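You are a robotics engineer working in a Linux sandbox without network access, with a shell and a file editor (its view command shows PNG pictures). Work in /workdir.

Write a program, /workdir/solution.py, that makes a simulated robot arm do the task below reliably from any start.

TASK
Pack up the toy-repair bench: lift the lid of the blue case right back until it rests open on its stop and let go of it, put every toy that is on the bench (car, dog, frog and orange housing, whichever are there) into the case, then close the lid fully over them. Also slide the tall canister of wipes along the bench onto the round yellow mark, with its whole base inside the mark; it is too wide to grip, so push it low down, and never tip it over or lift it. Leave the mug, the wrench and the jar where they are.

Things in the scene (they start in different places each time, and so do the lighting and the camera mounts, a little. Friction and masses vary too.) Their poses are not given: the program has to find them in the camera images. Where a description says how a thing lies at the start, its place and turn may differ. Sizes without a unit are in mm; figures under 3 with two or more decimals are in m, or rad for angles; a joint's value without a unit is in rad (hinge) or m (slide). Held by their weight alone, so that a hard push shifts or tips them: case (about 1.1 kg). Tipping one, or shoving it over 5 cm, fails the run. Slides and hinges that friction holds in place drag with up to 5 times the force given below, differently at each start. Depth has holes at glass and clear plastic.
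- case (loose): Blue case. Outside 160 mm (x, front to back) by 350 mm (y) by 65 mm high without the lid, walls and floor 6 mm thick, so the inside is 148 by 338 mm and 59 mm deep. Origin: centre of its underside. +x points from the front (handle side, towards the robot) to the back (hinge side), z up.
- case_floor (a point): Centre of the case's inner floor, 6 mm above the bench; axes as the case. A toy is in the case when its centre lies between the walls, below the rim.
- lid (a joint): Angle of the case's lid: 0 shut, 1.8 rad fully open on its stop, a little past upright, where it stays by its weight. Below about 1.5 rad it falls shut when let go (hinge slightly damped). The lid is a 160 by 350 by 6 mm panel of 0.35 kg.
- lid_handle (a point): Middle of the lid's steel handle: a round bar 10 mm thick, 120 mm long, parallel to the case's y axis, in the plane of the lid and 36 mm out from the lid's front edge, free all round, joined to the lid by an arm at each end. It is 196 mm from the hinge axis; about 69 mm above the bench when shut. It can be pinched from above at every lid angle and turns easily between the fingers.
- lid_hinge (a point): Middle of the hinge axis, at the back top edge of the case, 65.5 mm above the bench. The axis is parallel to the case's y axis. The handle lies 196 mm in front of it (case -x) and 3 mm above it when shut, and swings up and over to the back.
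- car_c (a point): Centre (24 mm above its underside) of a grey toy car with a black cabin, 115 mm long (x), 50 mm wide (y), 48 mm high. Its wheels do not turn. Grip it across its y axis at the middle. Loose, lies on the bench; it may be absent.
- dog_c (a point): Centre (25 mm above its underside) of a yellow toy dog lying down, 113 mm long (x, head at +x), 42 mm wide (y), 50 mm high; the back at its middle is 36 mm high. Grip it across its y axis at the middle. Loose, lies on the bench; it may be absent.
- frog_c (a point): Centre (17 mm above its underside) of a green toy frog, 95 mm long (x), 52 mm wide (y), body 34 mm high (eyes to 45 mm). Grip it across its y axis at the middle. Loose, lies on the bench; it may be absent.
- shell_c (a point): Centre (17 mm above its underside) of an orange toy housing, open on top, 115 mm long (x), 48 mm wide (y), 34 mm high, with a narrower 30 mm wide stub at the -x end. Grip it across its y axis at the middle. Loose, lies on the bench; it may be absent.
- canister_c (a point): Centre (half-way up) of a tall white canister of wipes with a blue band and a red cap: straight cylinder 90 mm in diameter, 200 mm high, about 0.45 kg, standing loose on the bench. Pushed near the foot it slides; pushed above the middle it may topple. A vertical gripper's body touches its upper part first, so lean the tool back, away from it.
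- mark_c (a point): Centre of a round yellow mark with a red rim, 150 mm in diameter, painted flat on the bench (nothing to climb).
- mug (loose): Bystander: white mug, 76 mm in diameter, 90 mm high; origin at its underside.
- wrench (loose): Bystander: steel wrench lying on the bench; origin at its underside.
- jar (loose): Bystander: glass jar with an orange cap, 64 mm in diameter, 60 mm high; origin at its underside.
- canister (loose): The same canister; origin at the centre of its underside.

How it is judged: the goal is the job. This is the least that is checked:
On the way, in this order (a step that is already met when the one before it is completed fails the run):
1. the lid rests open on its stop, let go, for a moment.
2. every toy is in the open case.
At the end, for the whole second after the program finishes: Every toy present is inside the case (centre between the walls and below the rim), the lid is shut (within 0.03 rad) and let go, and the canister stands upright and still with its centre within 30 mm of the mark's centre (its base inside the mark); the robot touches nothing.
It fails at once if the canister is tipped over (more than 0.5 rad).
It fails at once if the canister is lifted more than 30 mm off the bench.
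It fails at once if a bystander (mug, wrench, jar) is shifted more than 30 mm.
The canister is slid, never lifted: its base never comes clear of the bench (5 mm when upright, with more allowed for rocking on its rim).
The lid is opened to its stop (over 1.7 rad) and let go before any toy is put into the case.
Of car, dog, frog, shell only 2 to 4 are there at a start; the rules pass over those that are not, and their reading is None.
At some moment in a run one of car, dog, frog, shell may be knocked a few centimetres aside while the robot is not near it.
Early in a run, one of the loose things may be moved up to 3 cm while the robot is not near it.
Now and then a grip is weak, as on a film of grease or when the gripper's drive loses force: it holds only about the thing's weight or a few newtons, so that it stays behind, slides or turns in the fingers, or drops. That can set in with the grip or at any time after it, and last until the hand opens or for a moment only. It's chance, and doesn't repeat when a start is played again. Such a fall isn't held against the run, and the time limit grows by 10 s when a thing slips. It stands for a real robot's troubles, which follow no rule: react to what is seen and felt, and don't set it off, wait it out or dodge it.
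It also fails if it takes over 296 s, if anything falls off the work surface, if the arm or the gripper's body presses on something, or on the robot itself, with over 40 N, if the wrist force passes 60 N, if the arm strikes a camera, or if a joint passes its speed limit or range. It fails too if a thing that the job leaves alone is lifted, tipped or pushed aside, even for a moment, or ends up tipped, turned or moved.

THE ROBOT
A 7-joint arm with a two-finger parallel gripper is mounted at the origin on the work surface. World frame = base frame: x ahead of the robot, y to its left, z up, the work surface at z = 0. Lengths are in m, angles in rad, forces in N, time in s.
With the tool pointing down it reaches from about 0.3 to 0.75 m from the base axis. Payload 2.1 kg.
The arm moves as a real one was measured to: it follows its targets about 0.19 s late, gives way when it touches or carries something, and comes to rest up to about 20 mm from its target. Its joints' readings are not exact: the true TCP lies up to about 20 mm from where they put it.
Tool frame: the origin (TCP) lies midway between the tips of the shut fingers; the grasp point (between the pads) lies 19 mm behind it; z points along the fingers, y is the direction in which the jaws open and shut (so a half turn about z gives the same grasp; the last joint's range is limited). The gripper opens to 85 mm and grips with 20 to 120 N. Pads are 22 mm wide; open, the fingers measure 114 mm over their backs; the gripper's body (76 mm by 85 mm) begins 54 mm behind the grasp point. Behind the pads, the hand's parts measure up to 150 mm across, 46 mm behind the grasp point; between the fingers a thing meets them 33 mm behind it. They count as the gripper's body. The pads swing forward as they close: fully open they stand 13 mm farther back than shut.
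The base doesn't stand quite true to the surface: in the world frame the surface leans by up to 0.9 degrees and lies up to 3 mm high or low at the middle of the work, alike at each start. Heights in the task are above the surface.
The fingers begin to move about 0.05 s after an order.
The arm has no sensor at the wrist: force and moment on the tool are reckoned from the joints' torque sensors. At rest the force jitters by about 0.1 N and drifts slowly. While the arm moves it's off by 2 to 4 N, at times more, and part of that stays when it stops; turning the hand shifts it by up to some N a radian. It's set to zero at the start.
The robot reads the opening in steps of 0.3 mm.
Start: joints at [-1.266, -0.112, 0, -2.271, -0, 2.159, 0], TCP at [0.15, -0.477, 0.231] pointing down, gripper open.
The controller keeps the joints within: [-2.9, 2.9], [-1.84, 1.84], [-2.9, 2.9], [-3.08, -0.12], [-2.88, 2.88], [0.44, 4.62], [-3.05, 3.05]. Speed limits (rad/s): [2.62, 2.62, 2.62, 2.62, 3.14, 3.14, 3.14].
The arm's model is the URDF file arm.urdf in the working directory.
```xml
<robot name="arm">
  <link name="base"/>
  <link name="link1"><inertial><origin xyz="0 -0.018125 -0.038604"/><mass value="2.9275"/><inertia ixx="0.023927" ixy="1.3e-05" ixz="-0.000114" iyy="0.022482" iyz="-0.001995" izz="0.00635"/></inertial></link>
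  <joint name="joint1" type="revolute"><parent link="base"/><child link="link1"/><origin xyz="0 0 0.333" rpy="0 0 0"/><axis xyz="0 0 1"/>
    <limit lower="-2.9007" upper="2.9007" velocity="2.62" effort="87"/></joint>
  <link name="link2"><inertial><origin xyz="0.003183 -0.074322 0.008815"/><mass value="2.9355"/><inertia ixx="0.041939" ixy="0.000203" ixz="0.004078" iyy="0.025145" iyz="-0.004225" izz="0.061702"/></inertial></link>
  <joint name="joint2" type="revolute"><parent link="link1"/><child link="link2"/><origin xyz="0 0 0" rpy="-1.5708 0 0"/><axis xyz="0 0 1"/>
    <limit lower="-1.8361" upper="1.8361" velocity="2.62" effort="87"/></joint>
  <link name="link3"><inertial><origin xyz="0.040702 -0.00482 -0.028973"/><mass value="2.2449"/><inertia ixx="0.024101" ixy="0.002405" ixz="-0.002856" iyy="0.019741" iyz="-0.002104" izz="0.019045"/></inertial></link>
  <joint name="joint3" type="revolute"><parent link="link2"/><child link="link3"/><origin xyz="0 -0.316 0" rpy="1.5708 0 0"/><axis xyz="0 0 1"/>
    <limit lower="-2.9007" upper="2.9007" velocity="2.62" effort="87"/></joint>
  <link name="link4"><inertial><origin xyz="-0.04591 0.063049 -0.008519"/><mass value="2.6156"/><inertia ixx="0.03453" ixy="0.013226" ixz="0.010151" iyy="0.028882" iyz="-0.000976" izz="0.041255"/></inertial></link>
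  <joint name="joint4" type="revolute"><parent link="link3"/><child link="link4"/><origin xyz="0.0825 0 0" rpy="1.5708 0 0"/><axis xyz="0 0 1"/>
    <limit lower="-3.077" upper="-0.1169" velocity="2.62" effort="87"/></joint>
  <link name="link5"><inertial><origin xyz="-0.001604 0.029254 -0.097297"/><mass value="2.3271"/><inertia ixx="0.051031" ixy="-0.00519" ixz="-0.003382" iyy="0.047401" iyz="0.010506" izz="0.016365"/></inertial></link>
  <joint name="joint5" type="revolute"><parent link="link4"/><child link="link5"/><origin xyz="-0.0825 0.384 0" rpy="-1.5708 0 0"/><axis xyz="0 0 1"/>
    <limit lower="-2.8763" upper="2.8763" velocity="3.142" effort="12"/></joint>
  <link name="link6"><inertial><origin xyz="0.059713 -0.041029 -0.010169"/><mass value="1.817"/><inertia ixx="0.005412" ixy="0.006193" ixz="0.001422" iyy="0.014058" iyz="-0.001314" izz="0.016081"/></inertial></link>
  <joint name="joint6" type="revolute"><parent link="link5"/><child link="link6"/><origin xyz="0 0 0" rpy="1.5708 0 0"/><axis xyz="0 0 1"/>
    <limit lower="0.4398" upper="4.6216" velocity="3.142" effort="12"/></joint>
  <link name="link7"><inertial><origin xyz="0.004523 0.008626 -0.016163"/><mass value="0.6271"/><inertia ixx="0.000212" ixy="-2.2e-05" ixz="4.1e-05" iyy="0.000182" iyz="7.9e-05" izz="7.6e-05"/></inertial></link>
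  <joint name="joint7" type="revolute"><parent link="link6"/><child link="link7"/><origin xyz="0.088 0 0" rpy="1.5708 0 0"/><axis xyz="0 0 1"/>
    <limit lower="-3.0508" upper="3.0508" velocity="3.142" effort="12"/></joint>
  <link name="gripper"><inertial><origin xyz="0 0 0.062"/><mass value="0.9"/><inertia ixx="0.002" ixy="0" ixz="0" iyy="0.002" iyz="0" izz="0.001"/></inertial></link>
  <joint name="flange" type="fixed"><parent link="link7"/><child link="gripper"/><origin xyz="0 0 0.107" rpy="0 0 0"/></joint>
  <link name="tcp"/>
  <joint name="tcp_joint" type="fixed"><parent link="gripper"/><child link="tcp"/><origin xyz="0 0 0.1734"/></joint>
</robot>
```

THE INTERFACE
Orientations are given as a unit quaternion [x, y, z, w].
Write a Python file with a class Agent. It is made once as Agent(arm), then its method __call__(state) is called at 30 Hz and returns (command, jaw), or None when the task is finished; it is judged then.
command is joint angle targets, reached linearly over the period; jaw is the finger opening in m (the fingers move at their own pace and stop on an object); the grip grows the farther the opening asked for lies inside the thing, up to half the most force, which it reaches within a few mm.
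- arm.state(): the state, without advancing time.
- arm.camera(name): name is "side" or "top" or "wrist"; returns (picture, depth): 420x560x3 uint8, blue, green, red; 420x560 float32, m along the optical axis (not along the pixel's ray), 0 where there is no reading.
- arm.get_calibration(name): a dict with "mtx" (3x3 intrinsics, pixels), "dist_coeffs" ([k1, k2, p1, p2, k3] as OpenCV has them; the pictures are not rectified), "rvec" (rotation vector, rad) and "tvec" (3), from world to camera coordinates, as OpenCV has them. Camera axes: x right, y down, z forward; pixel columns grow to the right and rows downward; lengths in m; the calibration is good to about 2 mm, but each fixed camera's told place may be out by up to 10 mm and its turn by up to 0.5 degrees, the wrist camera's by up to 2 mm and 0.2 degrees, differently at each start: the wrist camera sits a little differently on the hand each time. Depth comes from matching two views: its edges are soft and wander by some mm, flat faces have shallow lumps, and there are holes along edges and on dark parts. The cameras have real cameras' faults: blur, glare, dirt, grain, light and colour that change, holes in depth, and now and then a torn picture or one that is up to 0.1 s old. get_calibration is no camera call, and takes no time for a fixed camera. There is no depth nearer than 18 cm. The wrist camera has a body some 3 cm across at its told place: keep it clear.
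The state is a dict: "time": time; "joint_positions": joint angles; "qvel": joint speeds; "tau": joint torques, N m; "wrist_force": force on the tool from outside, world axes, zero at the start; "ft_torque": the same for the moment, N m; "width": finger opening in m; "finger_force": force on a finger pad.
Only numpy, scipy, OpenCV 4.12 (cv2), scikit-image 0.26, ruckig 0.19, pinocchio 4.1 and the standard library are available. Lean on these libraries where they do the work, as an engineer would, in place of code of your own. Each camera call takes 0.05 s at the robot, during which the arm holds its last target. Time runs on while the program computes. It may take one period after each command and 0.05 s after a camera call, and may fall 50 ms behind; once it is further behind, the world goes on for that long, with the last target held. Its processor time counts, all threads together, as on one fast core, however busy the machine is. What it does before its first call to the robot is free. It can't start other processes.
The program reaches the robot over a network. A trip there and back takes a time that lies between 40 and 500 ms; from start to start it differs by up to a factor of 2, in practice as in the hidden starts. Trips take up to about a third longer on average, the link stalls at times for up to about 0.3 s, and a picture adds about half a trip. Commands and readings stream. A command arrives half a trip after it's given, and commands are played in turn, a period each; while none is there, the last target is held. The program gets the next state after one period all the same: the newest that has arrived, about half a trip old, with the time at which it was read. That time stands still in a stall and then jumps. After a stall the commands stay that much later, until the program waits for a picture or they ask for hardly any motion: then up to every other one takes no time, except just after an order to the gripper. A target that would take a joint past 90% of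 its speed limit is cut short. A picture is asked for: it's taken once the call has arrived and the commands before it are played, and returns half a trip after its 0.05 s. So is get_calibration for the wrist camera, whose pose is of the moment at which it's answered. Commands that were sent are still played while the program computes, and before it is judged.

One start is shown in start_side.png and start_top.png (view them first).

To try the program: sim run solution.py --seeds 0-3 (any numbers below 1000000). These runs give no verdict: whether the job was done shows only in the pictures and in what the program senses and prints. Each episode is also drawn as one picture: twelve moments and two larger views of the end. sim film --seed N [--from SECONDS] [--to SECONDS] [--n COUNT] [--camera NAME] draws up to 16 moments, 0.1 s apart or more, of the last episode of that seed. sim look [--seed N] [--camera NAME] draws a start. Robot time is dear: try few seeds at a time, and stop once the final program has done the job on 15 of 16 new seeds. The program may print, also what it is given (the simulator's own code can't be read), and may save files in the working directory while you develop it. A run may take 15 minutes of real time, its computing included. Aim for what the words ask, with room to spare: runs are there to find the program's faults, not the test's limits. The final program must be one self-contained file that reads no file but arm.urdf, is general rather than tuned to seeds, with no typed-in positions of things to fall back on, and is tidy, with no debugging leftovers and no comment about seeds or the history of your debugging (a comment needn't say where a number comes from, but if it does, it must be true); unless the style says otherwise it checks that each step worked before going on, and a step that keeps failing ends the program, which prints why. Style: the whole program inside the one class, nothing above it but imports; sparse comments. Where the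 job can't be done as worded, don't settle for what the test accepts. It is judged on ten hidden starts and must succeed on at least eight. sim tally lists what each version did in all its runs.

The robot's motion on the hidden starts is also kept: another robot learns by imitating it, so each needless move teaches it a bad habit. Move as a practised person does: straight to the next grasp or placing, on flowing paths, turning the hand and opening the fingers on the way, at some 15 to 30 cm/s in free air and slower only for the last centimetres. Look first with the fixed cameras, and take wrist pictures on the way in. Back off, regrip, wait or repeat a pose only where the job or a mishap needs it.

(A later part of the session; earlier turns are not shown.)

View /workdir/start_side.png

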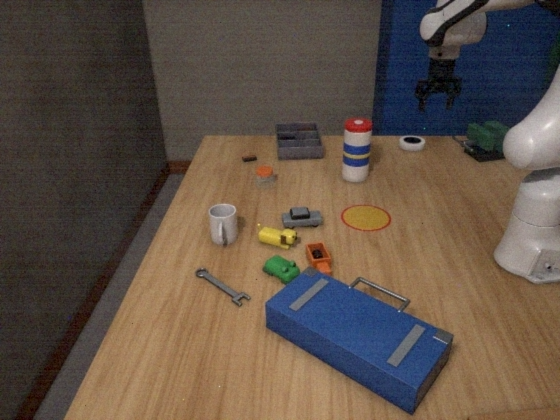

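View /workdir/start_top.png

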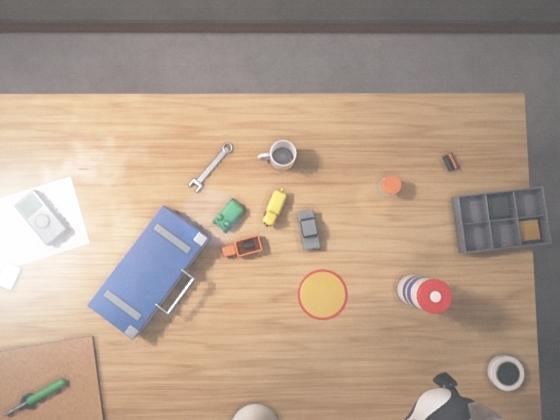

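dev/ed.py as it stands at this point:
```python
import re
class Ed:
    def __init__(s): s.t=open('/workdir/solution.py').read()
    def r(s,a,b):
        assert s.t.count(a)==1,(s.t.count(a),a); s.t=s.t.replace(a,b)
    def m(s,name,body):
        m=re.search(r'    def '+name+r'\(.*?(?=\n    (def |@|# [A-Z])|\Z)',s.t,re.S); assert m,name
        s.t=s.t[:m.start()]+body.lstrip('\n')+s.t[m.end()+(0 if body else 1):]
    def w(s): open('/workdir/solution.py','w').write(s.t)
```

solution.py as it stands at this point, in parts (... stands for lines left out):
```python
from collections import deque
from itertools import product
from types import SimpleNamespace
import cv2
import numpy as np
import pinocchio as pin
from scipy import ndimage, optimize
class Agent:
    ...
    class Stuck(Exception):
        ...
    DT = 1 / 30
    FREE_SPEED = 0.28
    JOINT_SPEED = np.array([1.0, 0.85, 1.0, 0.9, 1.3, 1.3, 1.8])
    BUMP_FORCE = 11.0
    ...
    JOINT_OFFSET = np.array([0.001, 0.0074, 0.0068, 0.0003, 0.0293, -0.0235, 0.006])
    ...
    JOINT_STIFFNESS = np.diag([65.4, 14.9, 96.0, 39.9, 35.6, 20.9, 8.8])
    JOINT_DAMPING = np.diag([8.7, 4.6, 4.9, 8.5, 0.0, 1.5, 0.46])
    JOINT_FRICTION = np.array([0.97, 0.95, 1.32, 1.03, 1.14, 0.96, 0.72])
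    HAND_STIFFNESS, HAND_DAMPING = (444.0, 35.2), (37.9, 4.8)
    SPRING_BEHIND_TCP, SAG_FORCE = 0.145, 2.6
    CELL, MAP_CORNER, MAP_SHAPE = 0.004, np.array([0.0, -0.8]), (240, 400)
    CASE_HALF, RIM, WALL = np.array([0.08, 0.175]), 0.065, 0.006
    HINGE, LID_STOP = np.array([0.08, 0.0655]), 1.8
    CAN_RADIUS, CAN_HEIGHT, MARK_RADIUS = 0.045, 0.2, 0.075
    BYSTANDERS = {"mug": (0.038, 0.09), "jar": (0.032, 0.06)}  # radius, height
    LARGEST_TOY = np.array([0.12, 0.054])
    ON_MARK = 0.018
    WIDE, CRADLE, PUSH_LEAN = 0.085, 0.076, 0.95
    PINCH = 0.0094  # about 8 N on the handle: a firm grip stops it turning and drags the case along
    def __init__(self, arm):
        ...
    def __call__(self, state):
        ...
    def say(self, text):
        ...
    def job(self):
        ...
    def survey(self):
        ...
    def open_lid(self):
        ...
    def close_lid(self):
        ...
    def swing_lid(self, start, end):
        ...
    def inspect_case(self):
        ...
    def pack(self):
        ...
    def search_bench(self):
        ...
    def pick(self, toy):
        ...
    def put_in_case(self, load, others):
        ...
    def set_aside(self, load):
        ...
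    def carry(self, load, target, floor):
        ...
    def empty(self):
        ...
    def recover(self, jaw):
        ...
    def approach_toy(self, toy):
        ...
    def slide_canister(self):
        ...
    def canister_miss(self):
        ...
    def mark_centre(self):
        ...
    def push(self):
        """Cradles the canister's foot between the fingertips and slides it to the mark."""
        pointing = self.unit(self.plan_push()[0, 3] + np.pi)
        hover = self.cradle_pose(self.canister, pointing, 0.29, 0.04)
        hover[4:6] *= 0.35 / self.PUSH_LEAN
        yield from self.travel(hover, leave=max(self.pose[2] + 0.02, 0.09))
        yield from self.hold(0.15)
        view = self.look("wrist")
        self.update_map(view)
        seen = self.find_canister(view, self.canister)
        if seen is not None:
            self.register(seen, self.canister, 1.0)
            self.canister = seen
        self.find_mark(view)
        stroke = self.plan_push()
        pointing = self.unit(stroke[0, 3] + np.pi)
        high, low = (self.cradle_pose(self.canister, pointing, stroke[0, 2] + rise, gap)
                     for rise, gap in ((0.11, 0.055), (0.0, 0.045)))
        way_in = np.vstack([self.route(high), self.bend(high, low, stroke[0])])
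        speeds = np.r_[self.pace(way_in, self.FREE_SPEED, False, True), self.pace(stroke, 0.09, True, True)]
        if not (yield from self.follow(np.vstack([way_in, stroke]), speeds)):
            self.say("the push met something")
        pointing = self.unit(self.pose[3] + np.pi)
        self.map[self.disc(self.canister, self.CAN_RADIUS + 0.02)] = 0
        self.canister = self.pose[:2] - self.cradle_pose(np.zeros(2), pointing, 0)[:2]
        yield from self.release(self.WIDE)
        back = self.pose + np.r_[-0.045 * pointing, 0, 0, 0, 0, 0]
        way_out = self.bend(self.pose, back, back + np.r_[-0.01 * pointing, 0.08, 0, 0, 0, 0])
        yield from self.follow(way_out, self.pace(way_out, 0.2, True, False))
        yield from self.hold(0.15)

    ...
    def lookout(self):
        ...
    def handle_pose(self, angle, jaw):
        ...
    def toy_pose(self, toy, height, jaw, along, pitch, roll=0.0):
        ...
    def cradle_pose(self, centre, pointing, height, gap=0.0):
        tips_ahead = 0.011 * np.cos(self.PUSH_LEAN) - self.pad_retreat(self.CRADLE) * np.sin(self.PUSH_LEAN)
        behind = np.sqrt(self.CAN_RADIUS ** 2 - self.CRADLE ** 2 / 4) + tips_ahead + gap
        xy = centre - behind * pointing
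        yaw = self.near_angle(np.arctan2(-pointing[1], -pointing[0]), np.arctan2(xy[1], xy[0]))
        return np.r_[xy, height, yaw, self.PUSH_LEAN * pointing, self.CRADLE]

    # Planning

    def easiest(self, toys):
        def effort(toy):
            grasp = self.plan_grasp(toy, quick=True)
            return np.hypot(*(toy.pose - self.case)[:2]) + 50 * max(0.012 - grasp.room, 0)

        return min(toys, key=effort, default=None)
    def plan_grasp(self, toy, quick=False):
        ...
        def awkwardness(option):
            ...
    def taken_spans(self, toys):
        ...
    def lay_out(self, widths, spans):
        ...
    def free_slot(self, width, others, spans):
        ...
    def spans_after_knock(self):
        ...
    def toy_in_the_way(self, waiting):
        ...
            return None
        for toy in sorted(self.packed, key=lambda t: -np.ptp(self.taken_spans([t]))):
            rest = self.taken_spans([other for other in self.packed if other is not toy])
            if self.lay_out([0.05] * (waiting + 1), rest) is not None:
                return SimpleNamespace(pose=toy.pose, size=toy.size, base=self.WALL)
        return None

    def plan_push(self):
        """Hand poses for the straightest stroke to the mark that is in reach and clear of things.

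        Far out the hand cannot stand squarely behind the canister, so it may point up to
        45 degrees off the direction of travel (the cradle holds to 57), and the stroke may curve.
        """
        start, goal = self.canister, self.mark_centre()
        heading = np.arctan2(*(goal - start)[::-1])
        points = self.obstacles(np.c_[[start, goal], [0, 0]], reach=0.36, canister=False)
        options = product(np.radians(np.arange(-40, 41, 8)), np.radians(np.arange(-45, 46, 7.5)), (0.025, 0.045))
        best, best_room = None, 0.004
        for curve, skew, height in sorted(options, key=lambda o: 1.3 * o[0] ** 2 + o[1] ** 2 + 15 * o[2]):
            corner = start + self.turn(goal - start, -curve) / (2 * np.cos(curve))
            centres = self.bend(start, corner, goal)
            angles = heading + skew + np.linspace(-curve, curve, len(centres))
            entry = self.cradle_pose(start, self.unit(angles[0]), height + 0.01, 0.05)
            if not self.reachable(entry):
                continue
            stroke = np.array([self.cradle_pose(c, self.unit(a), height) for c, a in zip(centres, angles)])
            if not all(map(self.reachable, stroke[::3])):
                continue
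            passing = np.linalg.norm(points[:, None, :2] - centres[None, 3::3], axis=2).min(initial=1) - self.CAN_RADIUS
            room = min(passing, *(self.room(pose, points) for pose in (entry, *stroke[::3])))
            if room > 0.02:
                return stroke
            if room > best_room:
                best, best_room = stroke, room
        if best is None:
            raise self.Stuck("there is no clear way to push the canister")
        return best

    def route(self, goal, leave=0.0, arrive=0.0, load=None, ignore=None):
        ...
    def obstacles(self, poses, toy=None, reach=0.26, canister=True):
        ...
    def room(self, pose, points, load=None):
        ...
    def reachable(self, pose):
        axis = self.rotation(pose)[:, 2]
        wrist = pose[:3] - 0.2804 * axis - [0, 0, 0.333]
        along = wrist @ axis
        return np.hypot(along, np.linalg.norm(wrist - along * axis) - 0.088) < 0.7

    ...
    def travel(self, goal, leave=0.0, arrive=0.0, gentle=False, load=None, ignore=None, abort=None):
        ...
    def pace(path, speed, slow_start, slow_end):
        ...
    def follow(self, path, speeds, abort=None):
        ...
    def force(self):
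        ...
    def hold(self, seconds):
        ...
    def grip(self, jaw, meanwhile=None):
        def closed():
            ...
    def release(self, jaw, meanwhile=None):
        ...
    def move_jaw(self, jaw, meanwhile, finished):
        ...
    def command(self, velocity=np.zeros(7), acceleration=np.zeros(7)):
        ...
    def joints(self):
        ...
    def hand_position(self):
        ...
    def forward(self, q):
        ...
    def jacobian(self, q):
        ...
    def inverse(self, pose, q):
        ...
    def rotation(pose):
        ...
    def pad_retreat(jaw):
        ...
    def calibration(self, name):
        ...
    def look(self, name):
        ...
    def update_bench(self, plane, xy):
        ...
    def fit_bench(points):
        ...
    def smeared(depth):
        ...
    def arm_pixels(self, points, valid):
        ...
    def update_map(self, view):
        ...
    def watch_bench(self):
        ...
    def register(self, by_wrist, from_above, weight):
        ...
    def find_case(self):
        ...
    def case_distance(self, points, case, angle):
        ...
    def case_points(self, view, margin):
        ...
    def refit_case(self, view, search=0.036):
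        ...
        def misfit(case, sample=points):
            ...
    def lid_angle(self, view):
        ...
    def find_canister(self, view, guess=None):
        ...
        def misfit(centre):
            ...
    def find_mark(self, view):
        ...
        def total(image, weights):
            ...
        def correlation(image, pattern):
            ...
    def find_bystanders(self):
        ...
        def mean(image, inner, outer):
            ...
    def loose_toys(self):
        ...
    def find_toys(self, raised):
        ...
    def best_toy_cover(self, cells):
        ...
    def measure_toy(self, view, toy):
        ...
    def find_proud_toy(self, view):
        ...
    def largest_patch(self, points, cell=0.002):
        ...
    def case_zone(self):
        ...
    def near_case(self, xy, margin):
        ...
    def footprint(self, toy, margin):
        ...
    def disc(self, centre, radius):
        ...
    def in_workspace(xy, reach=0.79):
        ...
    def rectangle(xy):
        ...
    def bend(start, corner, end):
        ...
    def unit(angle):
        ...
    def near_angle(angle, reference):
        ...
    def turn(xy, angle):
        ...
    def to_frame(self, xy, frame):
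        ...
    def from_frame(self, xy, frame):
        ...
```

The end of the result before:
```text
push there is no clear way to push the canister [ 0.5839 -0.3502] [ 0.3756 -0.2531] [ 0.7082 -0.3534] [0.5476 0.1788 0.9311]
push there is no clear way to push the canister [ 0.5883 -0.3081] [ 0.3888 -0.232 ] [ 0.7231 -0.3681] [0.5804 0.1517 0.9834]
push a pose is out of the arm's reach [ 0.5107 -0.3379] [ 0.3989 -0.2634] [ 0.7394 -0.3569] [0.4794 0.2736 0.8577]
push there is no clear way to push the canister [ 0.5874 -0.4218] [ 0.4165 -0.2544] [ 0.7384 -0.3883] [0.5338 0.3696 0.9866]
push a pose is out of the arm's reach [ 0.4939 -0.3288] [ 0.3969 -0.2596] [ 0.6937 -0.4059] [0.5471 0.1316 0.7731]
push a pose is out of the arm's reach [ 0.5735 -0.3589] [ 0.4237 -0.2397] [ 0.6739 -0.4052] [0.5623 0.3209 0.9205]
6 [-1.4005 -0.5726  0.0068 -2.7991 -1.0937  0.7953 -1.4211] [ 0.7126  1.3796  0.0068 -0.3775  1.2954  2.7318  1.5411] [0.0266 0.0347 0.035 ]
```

```bash
cd /workdir/dev; python3 - <<'E'
from ed import *
e=Ed()
a=e.t.index("        options = product(np.radians(np.arange(-40");b=e.t.index("            passing = ")
e.t=e.t[:a]+'''        options = product(np.radians(np.arange(-72, 73, 8)), np.radians(np.arange(-45, 46, 7.5)), (0.025, 0.045))
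        part = np.linspace(0, 1, 19)
        best, best_room = None, 0.004
        for curve, skew, height in sorted(options, key=lambda o: 1.3 * o[0] ** 2 + o[1] ** 2 + 15 * o[2]):
            angles = heading + skew + curve * (2 * part - 1)
            entry = self.way_in(start, self.unit(angles[0]), height)
            if not all(map(self.reachable, entry)):
                continue
            chords = np.hypot(*(goal - start)) * part * np.sinc(curve * part / np.pi) / np.sinc(curve / np.pi)
            centres = start + (chords * self.unit(heading + curve * (part - 1))).T
            stroke = np.array([self.cradle_pose(c, self.unit(a), height) for c, a in zip(centres, angles)])
            ends = (*entry, *self.way_in(goal, self.unit(angles[-1]), height))
            if not all(map(self.reachable, (*ends, *stroke[::3]))):
                continue
'''+e.t[b:]
e.r("for pose in (entry, *stroke[::3])))","for pose in (*ends, *stroke[::3])))")
e.r('''    # Planning
''','''    def way_in(self, centre, pointing, height):
        """The poses above and behind the cradle by which the hand enters and leaves it."""
        return [self.cradle_pose(centre, pointing, height + rise, gap) for rise, gap in ((0.1, 0.05), (0.0, 0.04))]

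    # Planning
''')
e.r('''        high, low = (self.cradle_pose(self.canister, pointing, stroke[0, 2] + rise, gap)
                     for rise, gap in ((0.11, 0.055), (0.0, 0.045)))
        way_in = np.vstack([self.route(high), self.bend(high, low, stroke[0])])
        speeds = np.r_[self.pace(way_in, self.FREE_SPEED, False, True), self.pace(stroke, 0.09, True, True)]
        if not (yield from self.follow(np.vstack([way_in, stroke]), speeds)):''','''        high, low = self.way_in(self.canister, pointing, stroke[0, 2])
        descent = np.vstack([self.route(high), self.bend(high, low, stroke[0])])
        speeds = np.r_[self.pace(descent, self.FREE_SPEED, False, True), self.pace(stroke, 0.1, True, True)]
        if not (yield from self.follow(np.vstack([descent, stroke]), speeds)):''')
e.r('''        back = self.pose + np.r_[-0.045 * pointing, 0, 0, 0, 0, 0]
        way_out = self.bend(self.pose, back, back + np.r_[-0.01 * pointing, 0.08, 0, 0, 0, 0])
''','''        high, low = self.way_in(self.canister, pointing, self.pose[2])
        way_out = self.bend(self.pose, low, high)
        way_out[:, 6] = self.WIDE
''')
e.r("- 0.088) < 0.7\n","- 0.088) < 0.702\n")
e.w()
E
sed -i 's/\[:-13\]/[:-19]/' mc.py; for i in 0 1 2; do OMP_NUM_THREADS=1 python3 mc.py $i > mc$i.txt & done; wait; cat mc?.txt
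```

```text
push there is no clear way to push the canister [ 0.5593 -0.43  ] [ 0.3999 -0.2624] [ 0.7301 -0.4347] [0.5732 0.3268 0.7957]
push there is no clear way to push the canister [ 0.5107 -0.3379] [ 0.3989 -0.2634] [ 0.7394 -0.3569] [0.4794 0.2736 0.8577]
push there is no clear way to push the canister [ 0.5874 -0.4218] [ 0.4165 -0.2544] [ 0.7384 -0.3883] [0.5338 0.3696 0.9866]
push there is no clear way to push the canister [ 0.5735 -0.3589] [ 0.4237 -0.2397] [ 0.6739 -0.4052] [0.5623 0.3209 0.9205]
push there is no clear way to push the canister [ 0.5755 -0.4113] [ 0.4105 -0.2443] [ 0.6807 -0.3617] [0.5629 0.1344 0.7519]
push there is no clear way to push the canister [ 0.5639 -0.4771] [ 0.3983 -0.2612] [ 0.6707 -0.3651] [0.5796 0.3701 0.7137]
6 [-1.3879 -0.5726  0.0068 -2.7991 -0.3082  0.9795 -0.7938] [ 0.7126  1.1884  0.0068 -0.8749  1.2954  2.7318  1.5411] [0.0316 0.0318 0.0323]
push there is no clear way to push the canister [ 0.5605 -0.387 ] [ 0.3972 -0.2678] [ 0.7308 -0.3806] [0.5478 0.3598 1.0307]
push there is no clear way to push the canister [ 0.5807 -0.3792] [ 0.417 -0.265] [ 0.68   -0.4041] [0.5017 0.2701 0.9481]
push there is no clear way to push the canister [ 0.5752 -0.3373] [ 0.3968 -0.2641] [ 0.7387 -0.4398] [0.4483 0.1828 0.7551]
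push there is no clear way to push the canister [ 0.5338 -0.284 ] [ 0.4282 -0.2369] [ 0.7246 -0.4189] [0.4803 0.1577 0.8745]
push there is no clear way to push the canister [ 0.5449 -0.3168] [ 0.4277 -0.2693] [ 0.7188 -0.4093] [0.5097 0.201  0.7431]
push there is no clear way to push the canister [ 0.558  -0.3357] [ 0.4233 -0.2381] [ 0.7362 -0.3658] [0.5067 0.2223 1.0308]
push there is no clear way to push the canister [ 0.5599 -0.3819] [ 0.3842 -0.2563] [ 0.6655 -0.3738] [0.4564 0.2193 0.7858]
7 [-1.386  -0.6717  0.0068 -2.8831 -1.3111  1.0011 -1.6257] [ 0.718   1.197   0.0068 -0.8824  1.9731  2.7422  1.9014] [0.0317 0.0318 0.0322]
push there is no clear way to push the canister [ 0.5569 -0.3835] [ 0.3999 -0.2468] [ 0.6963 -0.4266] [0.4836 0.2487 0.7876]
push there is no clear way to push the canister [ 0.5519 -0.3768] [ 0.4149 -0.2601] [ 0.6689 -0.3575] [0.5521 0.3178 0.7846]
push there is no clear way to push the canister [ 0.5596 -0.4558] [ 0.3971 -0.2537] [ 0.7207 -0.4146] [0.4728 0.3623 0.9651]
push there is no clear way to push the canister [ 0.5403 -0.3203] [ 0.4009 -0.2565] [ 0.6655 -0.3948] [0.5124 0.3496 0.9531]
push there is no clear way to push the canister [ 0.5629 -0.3807] [ 0.4195 -0.2496] [ 0.6963 -0.4201] [0.4804 0.2269 0.8235]
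push there is no clear way to push the canister [ 0.5896 -0.4497] [ 0.37   -0.2543] [ 0.6901 -0.3931] [0.5025 0.1886 0.9439]
push there is no clear way to push the canister [ 0.585  -0.2979] [ 0.3788 -0.2675] [ 0.6619 -0.3753] [0.4828 0.2677 1.087 ]
7 [-1.388  -0.8277  0.0068 -2.9837 -1.0956  0.9995 -1.3732] [ 0.7207  1.1787  0.0068 -0.885   2.0607  2.7409  1.9614] [0.0316 0.0318 0.0324]
```

```bash
cd /workdir/dev; python3 - <<'E'
from ed import *
e=Ed()
e.r("((0.1, 0.05), (0.0, 0.04))","((0.1, 0.04), (0.0, 0.025))")
e.r("< 0.702\n","< 0.708\n")
e.r('''    def plan_push(self):
        """Hand poses for the straightest stroke to the mark that is in reach and clear of things.
''','''    def plan_push(self):
        """A stroke to the mark, or failing that to a place beside it from which a second one will do."""
        mark = self.mark_centre()
        sideways = self.unit(np.arctan2(mark[1], mark[0]) + np.pi / 2)
        for offset in (0, 0.06, -0.06, 0.11, -0.11):
            stroke = self.plan_stroke(self.canister, mark + offset * sideways)
            if stroke is not None:
                return stroke
        raise self.Stuck("there is no clear way to push the canister")

    def plan_stroke(self, start, goal):
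        """Hand poses for the straightest push that is in reach and clear of things, or None.
''')
e.r("        start, goal = self.canister, self.mark_centre()\n","")
e.r('''        if best is None:
            raise self.Stuck("there is no clear way to push the canister")
''','')
e.r("np.arange(-72, 73, 8)","np.arange(-56, 57, 8)")
e.w()
E
sed -i "s/way=trace/(np.hypot(*(a.canister-mk))>.002 and print('two',c,mk));way=trace/" mc.py; for i in 0 1 2; do OMP_NUM_THREADS=1 python3 mc.py $i > mc$i.txt & done; wait; cat mc?.txt; cat ../solution.py
```

```text
two [ 0.5874 -0.4218] [ 0.4165 -0.2544]
two [ 0.5735 -0.3589] [ 0.4237 -0.2397]
0 [-1.3667 -0.5726  0.0068 -2.7991 -0.6191  0.9658 -0.8392] [ 0.7126  1.2444  0.0068 -0.7915  1.2954  2.7318  1.5475] [0.0221 0.0233 0.0237]
two [ 0.5605 -0.387 ] [ 0.3972 -0.2678]
two [ 0.5807 -0.3792] [ 0.417 -0.265]
two [ 0.5752 -0.3373] [ 0.3968 -0.2641]
two [ 0.5338 -0.284 ] [ 0.4282 -0.2369]
two [ 0.5449 -0.3168] [ 0.4277 -0.2693]
0 [-1.3595 -0.6717  0.0068 -2.8769 -0.6311  0.9657 -0.8586] [ 0.718   1.2189  0.0068 -0.7874  1.9731  2.7422  1.9014] [0.0226 0.0233 0.0238]
two [ 0.5519 -0.3768] [ 0.4149 -0.2601]
two [ 0.585  -0.2979] [ 0.3788 -0.2675]
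0 [-1.3484 -0.8277  0.0068 -2.9767 -1.5358  0.9681 -1.8071] [ 0.7207  1.2373  0.0068 -0.7846  2.0607  2.7409  1.9614] [0.0221 0.0233 0.0238]
from collections import deque
from itertools import product
from types import SimpleNamespace

import cv2
import numpy as np
import pinocchio as pin
from scipy import ndimage, optimize


class Agent:
    """Opens the case, packs the toys, shuts the lid and slides the canister onto its mark.

    A hand pose is [x, y, height above the bench, yaw, lean x, lean y, jaw opening], where the
    lean is the horizontal direction in which the fingers point, times their angle from vertical.
    """

    class Stuck(Exception):
        """A step that cannot be done, or keeps failing."""

    DT = 1 / 30
    FREE_SPEED = 0.28
    JOINT_SPEED = np.array([1.0, 0.85, 1.0, 0.9, 1.3, 1.3, 1.8])
    BUMP_FORCE = 11.0

    # True minus read joint angles, fitted to wrist pictures taken from many poses.
    JOINT_OFFSET = np.array([0.001, 0.0074, 0.0068, 0.0003, 0.0293, -0.0235, 0.006])
    # The arm's impedance and friction, fitted to its tracking of free moves.
    JOINT_STIFFNESS = np.diag([65.4, 14.9, 96.0, 39.9, 35.6, 20.9, 8.8])
    JOINT_DAMPING = np.diag([8.7, 4.6, 4.9, 8.5, 0.0, 1.5, 0.46])
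    JOINT_FRICTION = np.array([0.97, 0.95, 1.32, 1.03, 1.14, 0.96, 0.72])
    HAND_STIFFNESS, HAND_DAMPING = (444.0, 35.2), (37.9, 4.8)
    SPRING_BEHIND_TCP, SAG_FORCE = 0.145, 2.6

    CELL, MAP_CORNER, MAP_SHAPE = 0.004, np.array([0.0, -0.8]), (240, 400)
    CASE_HALF, RIM, WALL = np.array([0.08, 0.175]), 0.065, 0.006
    HINGE, LID_STOP = np.array([0.08, 0.0655]), 1.8
    CAN_RADIUS, CAN_HEIGHT, MARK_RADIUS = 0.045, 0.2, 0.075
    BYSTANDERS = {"mug": (0.038, 0.09), "jar": (0.032, 0.06)}  # radius, height
    LARGEST_TOY = np.array([0.12, 0.054])
    ON_MARK = 0.018
    WIDE, CRADLE, PUSH_LEAN = 0.085, 0.076, 0.95
    PINCH = 0.0094  # about 8 N on the handle: a firm grip stops it turning and drags the case along

    def __init__(self, arm):
        cv2.setNumThreads(1)
        self.arm = arm
        self.model = pin.buildModelFromUrdf("arm.urdf")
        self.data = self.model.createData()
        self.tcp = self.model.getFrameId("tcp")
        self.cells = (np.stack(np.indices(self.MAP_SHAPE), -1) + 0.5) * self.CELL + self.MAP_CORNER
        self.map = np.zeros(self.MAP_SHAPE, np.float32)
        self.bench, self.bench_sightings = np.zeros(3), []
        self.friction = np.zeros(7)
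        self.shift = {"top": np.zeros(2), "side": np.zeros(2)}
        self.case = self.from_above = self.canister = self.mark = self.proud = None
        self.recent = deque(maxlen=4)
        self.lid, self.bumped = 0.0, False
        self.packed, self.phantoms, self.bystanders = [], [], {}
        self.script = self.job()

    def __call__(self, state):
        self.state = state
        if not self.recent or state["time"] > self.recent[-1]["time"]:
            self.recent.append(state)
        try:
            return next(self.script, None)
        except self.Stuck as reason:
            self.say(f"giving up: {reason}")
            return None

    def say(self, text):
        print(f"{self.state['time']:5.1f} s  {text}")

    # The job

    def job(self):
        self.survey()
        for _ in range(3):
            yield from self.open_lid()
            yield from self.pack()
            if (yield from self.close_lid()):
                break
        else:
            raise self.Stuck("the lid will not shut over the toys")
        yield from self.slide_canister()
        if self.pose[2] < 0.09:
            yield from self.travel(self.pose + [0, 0, 0.08, 0, 0, 0, 0])
        self.say("done")

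    def survey(self):
        self.q = self.joints()
        hand = self.forward(self.q)
        self.cameras = {name: self.calibration(name) for name in ("top", "side", "wrist")}
        self.mount = np.linalg.inv(self.forward(self.q - self.JOINT_OFFSET)) @ self.cameras["wrist"].pose
        self.look("wrist")
        self.pose = np.r_[self.hand_position(), np.arctan2(hand[1, 0], hand[0, 0]), 0, 0, self.WIDE]
        for _ in range(4):
            top, side = self.look("top"), self.look("side")
            self.update_map(side)
            self.update_map(top)
            self.case, self.canister = self.find_case(), self.find_canister(top)
            if self.case is not None and self.canister is not None:
                break
        else:
            raise self.Stuck("cannot see the case and the canister")
        from_side = self.find_canister(side, self.canister)
        if from_side is not None:
            self.shift["side"] = self.canister - from_side
        self.find_mark(top)
        self.find_mark(side)
        self.toy_count = len(self.loose_toys())
        self.say(f"{self.toy_count} toys on the bench")

    def open_lid(self):
        for attempt in range(5):
            hover = self.handle_pose(0.0, self.WIDE)
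            hover[2] = 0.19
            yield from self.travel(hover, leave=self.pose[2] + 0.03 * (self.pose[6] < self.WIDE))
            yield from self.hold(0.15)
            expected = self.case
            if not self.refit_case(self.look("wrist")):
                self.say("the shut case is not where it was")
                continue
            self.register(self.case, expected, 0.6 * (attempt == 0))
            carried = yield from self.swing_lid(0.0, 1.75)
            if carried or self.pose[2] > 0.22:
                self.map[self.case_zone()] = 0
                self.lid = self.LID_STOP
                if (yield from self.inspect_case()):
                    self.say("lid open")
                    return
            self.lid = 0.0
            self.say("the lid did not stay open")
        raise self.Stuck("cannot open the lid")

    def close_lid(self):
        """Returns False if the lid came to rest on something."""
        for _ in range(4):
            carried = yield from self.swing_lid(self.LID_STOP - 0.02, 0.0)
            angle = self.lid_angle(self.look("side")) if carried else np.inf
            if angle > 0.022:
                yield from self.travel(self.lookout(), leave=self.pose[2] + 0.03)
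                yield from self.hold(0.15)
                view = self.look("wrist")
                angle = self.lid_angle(view)
                self.lid = self.LID_STOP if angle > 1.5 else 0.0
                self.refit_case(view)
            if angle < 1.5:
                self.say(f"lid down, at {angle:.3f} rad")
                self.lid = 0.0
                return angle < 0.028
        raise self.Stuck("cannot bring the lid down")

    def swing_lid(self, start, end):
        """Pinches the handle, carries it round the hinge and lets go; False if it was lost."""
        opening = end > start
        grasp = self.handle_pose(start, 0.034 if opening else 0.046)
        if not (yield from self.travel(grasp, arrive=grasp[2] + 0.04, gentle=True)):
            return False
        yield from self.grip(self.PINCH)
        arc = np.array([self.handle_pose(angle, self.PINCH) for angle in np.linspace(start, end, 30)])
        # Under the lid's weight the turning bar rolls a little towards the fingertips.
        arc[:, 2] += np.minimum(np.linspace(0, 0.01, len(arc)), 0.005 if opening else 0.007)
        carried = not self.empty() and (yield from self.follow(arc, self.pace(arc, 0.19, True, True), self.empty))
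        if not carried:
            self.say("lost the handle")
        yield from self.hold(0.1)
        yield from self.release(0.046 if opening else 0.034)
        return carried

    def inspect_case(self):
        """Looks into the case from above; False if its lid is not on the stop."""
        yield from self.travel(self.lookout(), leave=max(self.pose[2] + 0.03, 0.09))
        yield from self.hold(0.15)
        view = self.look("wrist")
        self.refit_case(view)
        if self.lid_angle(view) < 1.7:
            return False
        self.update_map(view)
        self.watch_bench()
        inside = self.to_frame(self.cells, self.case)
        inside = np.all(np.abs(inside) < self.CASE_HALF - self.WALL - 0.005, axis=-1)
        self.packed = self.find_toys(inside & (self.map > self.WALL + 0.01))
        self.proud = self.find_proud_toy(view)
        return True

    def pack(self):
        checked, searched = True, False
        for _ in range(18):
            toys = self.loose_toys()
            if not checked and (not toys or self.packed is None):
                if not (yield from self.inspect_case()):
                    self.lid = 0.0
                    yield from self.open_lid()
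                checked, toys = True, self.loose_toys()
            if not toys and not self.proud and len(self.packed) < self.toy_count and not searched:
                yield from self.search_bench()
                searched, toys = True, self.loose_toys()
            toy = self.proud or self.toy_in_the_way(len(toys)) or self.easiest(toys)
            if toy is None:
                self.say(f"{len(self.packed)} toys in the case, none in sight on the bench")
                return
            self.proud, checked = None, False
            toy = yield from self.approach_toy(toy)
            load = toy and (yield from self.pick(toy))
            if load and toy.base > 0:
                yield from self.set_aside(load)
            elif load:
                yield from self.put_in_case(load, max(len(toys) - 1, 0))
        raise self.Stuck("the toys keep failing to go into the case")

    def search_bench(self):
        """Swings the arm off the part of the bench that it hides, and looks again."""
        self.say("a toy is missing")
        bearing = np.arctan2(self.case[1], self.case[0]) - 0.9
        yield from self.travel(np.r_[0.42 * self.unit(bearing), 0.28, bearing, 0, 0, self.WIDE])
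        yield from self.hold(0.15)
        self.update_map(self.look("side"))
        self.watch_bench()
        self.update_map(self.look("wrist"))

    def pick(self, toy):
        """Grips a toy and returns how it lies in the hand, or None."""
        grasp = self.plan_grasp(toy)
        if grasp.room < (-0.012 if self.near_case(toy.pose[:2], 0.0) else -0.004):
            if np.hypot(*(toy.pose[:2] - self.canister)) > 0.16 or self.canister_miss() < self.ON_MARK:
                raise self.Stuck("there is no room for the fingers beside a toy")
            self.say("the canister is in the way of a toy")
            yield from self.slide_canister()
            return None
        reached = yield from self.travel(grasp.pose, arrive=grasp.pose[2] + 0.06, gentle=True, ignore=toy)
        if reached:
            yield from self.grip(0.01, self.watch_bench)
        if not reached or self.state["width"] < 0.02:
            self.say("missed the toy")
            yield from self.recover(grasp.pose[6])
            return None
        self.map[self.footprint(toy, 0.008)] = 0
        width = self.state["width"]
        return SimpleNamespace(size=np.clip(toy.size, width, self.LARGEST_TOY), width=width, along=grasp.along,
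                               pitch=grasp.pitch, below=grasp.pose[2] - toy.base, lifted_from=toy.base)

    def put_in_case(self, load, others):
        knocked = self.spans_after_knock()
        across = self.free_slot(load.size[1], others, knocked or self.taken_spans(self.packed))
        if across is None:
            self.say("there is no free place in the case")
            yield from self.release(load.width + 0.011)
            self.packed = None
            return
        slot = np.r_[self.from_frame([0, across], self.case), self.case[2]]
        short = yield from self.carry(load, slot, self.WALL)
        if short is None:
            return
        if short > 0.02:
            self.say("the toy met something on the way in")
            yield from self.set_aside(load)
            return
        yield from self.release(load.width + 0.011, self.watch_bench)
        self.say("toy packed")
        self.packed.append(SimpleNamespace(pose=slot, size=load.size))
        if knocked or short > 0.007:
            self.packed = None

    def set_aside(self, load):
        """Lays the held toy on the nearest free patch of bench, from where it can be gripped afresh."""
        taken = (self.map > 0.0085) | self.case_zone() | self.disc(self.canister, 0.08)
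        clearance = ndimage.distance_transform_edt(~taken) * self.CELL
        clearance *= self.in_workspace(self.cells, 0.65) & ~self.in_workspace(self.cells, 0.36)
        score = np.minimum(clearance, 0.1) - 0.02 * np.linalg.norm(self.cells - self.pose[:2], axis=-1)
        spot = self.cells[np.unravel_index(score.argmax(), self.MAP_SHAPE)]
        target = np.r_[spot, self.case[2]]
        self.packed = None
        # It may hang end down, so the last stretch is felt for.
        hang = max(load.lifted_from, 0.045)
        load.below += hang
        if (yield from self.carry(load, target, 0.0)) is None:
            return
        flat = self.pose - [0, 0, hang, 0, 0, 0, 0]
        yield from self.follow(np.linspace(self.pose, flat, 6), np.full(6, 0.06))
        if self.hand_position()[2] > flat[2] + 0.022:
            tipped = self.pose + np.r_[0, 0, 0.006, 0, 0.6 * self.unit(self.pose[3]), 0]
            yield from self.follow(np.linspace(self.pose, tipped, 8), np.full(8, 0.06))
        self.say("toy set aside")
        yield from self.recover(self.WIDE)

    def carry(self, load, target, floor):
        """Carries the toy down onto `target`; returns how far short it stopped, or None if it slipped out."""
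        goal = self.toy_pose(target, load.below + floor + 0.002, 0.01, load.along, load.pitch)
        for _ in range(3):
            leave = max(self.pose[2] + 0.03, load.below + (0.085 if self.near_case(self.pose[:2], 0.0) else 0.06))
            arrived = yield from self.travel(goal, leave, goal[2] + 0.08, gentle=True, load=load, abort=self.empty)
            yield from self.hold(0.1 if arrived else 0.2)
            if self.empty() or self.state["width"] < 0.015:
                self.say("the toy slipped out")
                yield from self.recover(load.size[1] + 0.011)
                return None
            if arrived or self.bumped:
                break
        return np.linalg.norm(self.hand_position() - goal[:3])

    def empty(self):
        return all(state["finger_force"] < 0.3 for state in list(self.recent)[-3:])

    def recover(self, jaw):
< truncated lines 319-927 >
..."Distance of each point from the walls, the lid or the handle; bench points count only if covered."""
        x, y = self.to_frame(points[:, :2], case).T
        height, y = points[:, 2], np.abs(y)
        edge = np.maximum(np.abs(x) - self.CASE_HALF[0], y - self.CASE_HALF[1])
        wall = np.maximum(np.abs(edge + self.WALL / 2), height - self.RIM)
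        back, up = self.HINGE[0] - x, height - self.HINGE[1]
        along = back * np.cos(angle) + up * np.sin(angle)
        across = up * np.cos(angle) - back * np.sin(angle) - self.WALL / 2
        face = self.WALL / 2 if angle < 1 else -self.WALL / 2
        lid = np.maximum(np.maximum(np.abs(along - 0.08) - 0.08, y - self.CASE_HALF[1]), np.abs(across - face))
        handle = np.hypot(np.maximum(np.maximum(along - 0.196, y - 0.06), 0.15 - along), across) - 0.005
        solid = np.minimum(np.minimum(wall, lid), np.abs(handle))
        return np.where(height < 0.01, np.maximum(-edge, 0), solid)

    def case_points(self, view, margin):
        points = view.points[::2]
        local = self.to_frame(points[:, :2], self.case)
        near = np.all(np.abs(local) < self.CASE_HALF + [0.05 + margin, margin], axis=1)
        return points[near], local[near]

    def refit_case(self, view, search=0.036):
        """Fits the case's place and turn to a view, within `search` of where it was; False if it does not fit."""
        points, local = self.case_points(view, search + 0.005)
        high, bench = points[:, 2] > 0.054, points[:, 2] < 0.003
        if self.lid:
            groups = [(points[high & (points[:, 2] < 0.075)], 400), (points[points[:, 2] > 0.075], 200)]
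        else:
            rim = np.any(np.abs(local) > self.CASE_HALF - search - 0.005, axis=1)
            groups = [(points[high & rim], 700), (points[bench], 250)]
        points = np.vstack([group[::len(group) // count + 1] for group, count in groups])
        if len(groups[0][0]) < 100:
            return False

        def misfit(case, sample=points):
            return self.case_distance(sample, case, self.lid)

        offsets = sorted(np.arange(-search, search + 0.001, 0.012), key=abs)
        starts = [np.r_[self.from_frame(offset, self.case), self.case[2]] for offset in product(offsets, offsets)]
        start = min(starts, key=lambda case: np.minimum(misfit(case, points[::2]), 0.012).sum())
        case = optimize.least_squares(misfit, start, loss="cauchy", f_scale=0.003, x_scale=[1, 1, 6],
                                      diff_step=5e-4, max_nfev=15, xtol=1e-4).x
        if np.mean(misfit(case) < 0.006) < 0.6:
            return False
        self.case = case
        return True

    def lid_angle(self, view):
        points, local = self.case_points(view, 0.0)
        points = points[(points[:, 2] > 0.06) & (np.abs(local[:, 1]) < 0.16) & (local[:, 0] > -0.07)]
        if len(points) < 100:
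            return np.inf
        points = points[::len(points) // 500 + 1]
        angles = np.r_[np.arange(0, 0.2, 0.005), np.arange(0.2, 1.85, 0.04)]
        return min(angles, key=lambda a: np.minimum(self.case_distance(points, self.case, a), 0.012).sum())

    def find_canister(self, view, guess=None):
        lowest = 0.03 if view.name == "wrist" else 0.11
        points = view.points[(view.points[:, 2] > lowest) & (view.points[:, 2] < self.CAN_HEIGHT + 0.015)]
        if guess is None:
            cap = (np.abs(self.map - self.CAN_HEIGHT) < 0.02).astype(np.float32)
            guess = self.cells[np.unravel_index(cv2.blur(cap, (20, 20)).argmax(), self.MAP_SHAPE)]
        points = points[np.hypot(*(points[:, :2] - guess).T) < self.CAN_RADIUS + 0.055]
        if len(points) < 120:
            return None
        points = points[::len(points) // 800 + 1]

        def misfit(centre):
            beyond = np.hypot(*(points[:, :2] - centre).T) - self.CAN_RADIUS
            return np.where(points[:, 2] > self.CAN_HEIGHT - 0.012, np.maximum(beyond + 0.004, 0), beyond)

        middle = np.median(points[:, :2], axis=0)
        away = middle - view.pose[:2, 3]
        centre = optimize.least_squares(misfit, middle + 0.01 * away, loss="soft_l1", f_scale=0.003).x
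        return centre if np.mean(np.abs(misfit(centre)) < 0.008) > 0.7 else None

    def find_mark(self, view):
        """Looks for a thin red ring round a yellow disc; keeps the clearest sighting, in the top camera's frame."""
        camera, world = self.cameras[view.name], np.linalg.inv(view.pose)
        spots = self.cells @ world[:3, :2].T + world[:3, 3]
        k1, k2 = camera.distortion[:2]
        spots = spots[..., :2] / spots[..., 2:]
        square = np.sum(spots ** 2, axis=-1, keepdims=True)
        pixels = spots * (1 + k1 * square + k2 * square ** 2) * camera.matrix.diagonal()[:2] + camera.matrix[:2, 2]
        pixels = pixels.astype(np.float32)
        blue, green, red = cv2.split(cv2.remap(view.picture.astype(np.float32), pixels, None, cv2.INTER_LINEAR) + 10)
        bare = np.abs(cv2.remap(view.heights, pixels / camera.step, None, cv2.INTER_NEAREST, borderValue=1)) < 0.012
        bare = cv2.erode(bare.astype(np.float32), np.ones((3, 3)))
        radius = np.hypot(*np.mgrid[-24:25, -24:25]).astype(np.float32) * self.CELL
        window = ((radius > 0.05) & (radius < 0.095)).astype(np.float32)

        def total(image, weights):
            return cv2.filter2D(bare * image, -1, window * weights, borderType=cv2.BORDER_CONSTANT)

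        count = total(1, 1) + 1

        def correlation(image, pattern):
            image = image - cv2.mean(image, bare.astype(np.uint8))[0]
            of_image, of_pattern = total(image, 1), total(1, pattern)
            spread = (total(image ** 2, 1) - of_image ** 2 / count) * (total(1, pattern ** 2) - of_pattern ** 2 / count)
            return (total(image, pattern) - of_image * of_pattern / count) / np.sqrt(np.maximum(spread, 0.1))

        rim = np.exp(-((radius - self.MARK_RADIUS + 0.003) / 0.004) ** 2)
        disc = np.clip((self.MARK_RADIUS - radius) / 0.008 + 0.3, 0, 1)
        score = correlation(np.log(red / green), rim) + 0.5 * correlation(np.log(green / blue), disc)
        score *= np.minimum(count / (0.4 * window.sum()), 1) * self.in_workspace(self.cells)
        peak = np.unravel_index(score.argmax(), self.MAP_SHAPE)
        quality = score[peak] * {"side": 0.75, "top": 1.0, "wrist": 1.2}[view.name]
        if score[peak] > 0.7 and (self.mark is None or quality > self.mark.quality):
            to_top = self.shift["side"] if view.name == "side" else -self.shift["top"]
            self.mark = SimpleNamespace(centre=self.cells[peak] + to_top, quality=quality)

    def find_bystanders(self):
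        """Places the mug and the jar by their outlines; later sightings must be near the earlier ones."""
        radius = np.hypot(*np.mgrid[-14:15, -14:15]) * self.CELL
        height = np.minimum(self.map, 0.06) * ~self.case_zone() * ~self.disc(self.canister, 0.06)

        def mean(image, inner, outer):
            ring = (radius >= inner) & (radius < outer)
            return cv2.filter2D(image, -1, ring / ring.sum())

        scores = {"mug": mean(height, 0.03, 0.04) - mean(height, 0, 0.02) - 0.5 * mean(height, 0.048, 0.056),
                  "jar": 0.04 - 2 * mean(np.abs(height - 0.06), 0, 0.026) - 0.5 * mean(height, 0.04, 0.05)}
        for name, score in scores.items():
            known = self.bystanders.get(name)
            score *= self.in_workspace(self.cells, 0.95) if known is None else self.disc(known, 0.045)
            peak = np.unravel_index(score.argmax(), self.MAP_SHAPE)
            if score[peak] > 0.02:
                self.bystanders[name] = self.cells[peak]

    def loose_toys(self):
        self.find_bystanders()
        raised = (self.map > 0.0085) & (self.map < 0.13) & ~self.case_zone()
        raised &= ~self.disc(self.canister, self.CAN_RADIUS + 0.012)
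        for name, centre in self.bystanders.items():
            raised &= ~self.disc(centre, self.BYSTANDERS[name][0] + 0.01)
        return [toy for toy in self.find_toys(raised) if self.in_workspace(toy.pose[:2])
                and all(np.hypot(*(toy.pose[:2] - place)) > 0.02 for place in self.phantoms)]

    def find_toys(self, raised):
        """Toy-sized rectangles in a mask; toys that touch are peeled off one at a time."""
        raised = ndimage.binary_fill_holes(cv2.morphologyEx(raised.astype(np.uint8), cv2.MORPH_CLOSE, np.ones((3, 3))))
        labels, _ = ndimage.label(raised, np.ones((3, 3)))
        areas = np.bincount(labels.ravel()) * self.CELL ** 2
        toys = []
        for label in np.flatnonzero((areas > 0.0012) & (areas < 0.026)):
            blob = labels == label
            cells, heights = self.cells[blob], self.map[blob]
            pose, size = self.rectangle(cells)
            while len(cells) * self.CELL ** 2 > 0.0012 and size[0] < 0.36:
                part = np.ones(len(cells), bool)
                if size[0] > 0.135 or size[1] > 0.068:
                    part = self.best_toy_cover(cells)
                    if part is None:
                        break
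                pose, extent = self.rectangle(cells[part])
                top = np.percentile(heights[part], 85)
                lying = extent[0] > 0.07 and part.sum() * self.CELL ** 2 > 0.002
                if extent[1] > 0.026 and (lying or np.median(heights[part]) > 0.075):
                    floor = self.WALL if self.near_case(pose[:2], 0.0) else 0.0
                    toys.append(SimpleNamespace(pose=pose, size=extent, base=top - 0.04 if top > 0.068 else floor))
                cells, heights = cells[~part], heights[~part]
                if len(cells):
                    size = self.rectangle(cells)[1]
        return toys

    def best_toy_cover(self, cells):
        """The cells under the toy outline that is best filled and has the emptiest flanks."""
        best, best_score = None, 0.4
        for yaw in np.arange(0, np.pi, np.pi / 24):
            local = self.turn(cells, -yaw)
            rows, columns = np.rint((local - local.min(axis=0)) / self.CELL).astype(int).T
            image = np.zeros((rows.max() + 1, columns.max() + 1), np.float32)
            np.add.at(image, (rows, columns), 1)
            core, body, halo = (cv2.boxFilter(image, -1, size, normalize=False, borderType=cv2.BORDER_CONSTANT)
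                                for size in ((11, 27), (13, 29), (21, 31)))
            score = (core - 0.9 * (halo - body)) / (11 * 27)
            row, column = np.unravel_index(score.argmax(), score.shape)
            if score[row, column] > best_score:
                best_score = score[row, column]
                best = (np.abs(rows - row) <= 15) & (np.abs(columns - column) <= 7)
        return best

    def measure_toy(self, view, toy):
        points = view.points[view.points[:, 2] > toy.base + 0.012]
        local = self.to_frame(points[:, :2], toy.pose)
        points = points[np.all(np.abs(local) < toy.size / 2 + [0.012, 0.008], axis=1)]
        if toy.base < 0.01:
            points = points[~self.near_case(points[:, :2], 0.004) | self.near_case(points[:, :2], -self.WALL - 0.003)]
        outline = self.largest_patch(points)
        if outline is None or outline[1][0] < toy.size[0] - 0.024:
            return None
        return SimpleNamespace(pose=outline[0], size=outline[1], base=toy.base)

    def find_proud_toy(self, view):
        """A toy that lies on another or on the rim, where the lid would rest on it."""
        points, local = self.case_points(view, 0.03)
        inside = np.all(np.abs(local) < self.CASE_HALF - self.WALL - 0.005, axis=1)
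        before_lid = (local[:, 0] < 0.065) & (local[:, 0] > -0.13)
        proud = before_lid & (points[:, 2] > np.where(inside, self.RIM - 0.001, self.RIM + 0.007))
        if np.sum(proud & self.near_case(points[:, :2], 0.0)) < 12:
            return None
        top = np.percentile(points[proud, 2], 90)
        near = np.hypot(*(points[:, :2] - np.median(points[proud, :2], axis=0)).T) < 0.09
        outline = self.largest_patch(points[near & before_lid & (proud | inside & (points[:, 2] > top - 0.04))], 0.004)
        if outline is None:
            return None
        self.say("a toy stands proud of the rim")
        middle = points[np.hypot(*(points[:, :2] - outline[0][:2]).T) < 0.022, 2]
        base = max(np.percentile(np.r_[middle, top - 0.02], 80) - 0.038, self.WALL)
        return SimpleNamespace(pose=outline[0], size=outline[1], base=base)

    def largest_patch(self, points, cell=0.002):
        if len(points) < 40:
            return None
        index = tuple(((points[:, :2] - points[:, :2].min(axis=0)) / cell).astype(int).T + 3)
        image = np.zeros(np.max(index, axis=1) + 4, np.uint8)
        image[index] = 1
        image = ndimage.binary_fill_holes(cv2.morphologyEx(image, cv2.MORPH_CLOSE, np.ones((3, 3))))
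        labels = ndimage.label(ndimage.binary_opening(image, np.ones((3, 3))))[0][index]
        if not labels.any():
            return None
        return self.rectangle(points[labels == np.bincount(labels[labels > 0]).argmax(), :2])

    # Plane geometry

    def case_zone(self):
        """The map cells under the case and its lid."""
        x, y = np.moveaxis(self.to_frame(self.cells, self.case), -1, 0)
        zone = (x > -0.088) & (x < (0.145 if self.lid else 0.088)) & (np.abs(y) < 0.183)
        return zone if self.lid else zone | ((x > -0.128) & (x < 0) & (np.abs(y) < 0.072))

    def near_case(self, xy, margin):
        return np.all(np.abs(self.to_frame(xy, self.case)) < self.CASE_HALF + margin, axis=-1)

    def footprint(self, toy, margin):
        return np.all(np.abs(self.to_frame(self.cells, toy.pose)) < toy.size / 2 + margin, axis=-1)

    def disc(self, centre, radius):
        return (self.cells[:, :1, 0] - centre[0]) ** 2 + (self.cells[:1, :, 1] - centre[1]) ** 2 < radius ** 2

    @staticmethod
    def in_workspace(xy, reach=0.79):
        return (xy[..., 0] > 0.2) & (np.hypot(xy[..., 0], xy[..., 1]) < reach)

    @staticmethod
    def rectangle(xy):
        centre, size, degrees = cv2.minAreaRect((1000 * xy).astype(np.float32))
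        yaw = np.radians(degrees) + (np.pi / 2 if size[1] > size[0] else 0)
        return np.r_[np.array(centre) / 1000, yaw], np.sort(size)[::-1] / 1000

    @staticmethod
    def bend(start, corner, end):
        t = np.linspace(0, 1, 13)[:, None]
        return (1 - t) ** 2 * start + 2 * t * (1 - t) * corner + t ** 2 * end

    @staticmethod
    def unit(angle):
        return np.array([np.cos(angle), np.sin(angle)])

    @staticmethod
    def near_angle(angle, reference):
        return reference + (angle - reference + np.pi) % (2 * np.pi) - np.pi

    @staticmethod
    def turn(xy, angle):
        c, s = np.cos(angle), np.sin(angle)
        return np.asarray(xy) @ np.array([[c, s], [-s, c]])

    def to_frame(self, xy, frame):
        return self.turn(xy - frame[:2], -frame[2])

    def from_frame(self, xy, frame):
        return self.turn(xy, frame[2]) + frame[:2]
```

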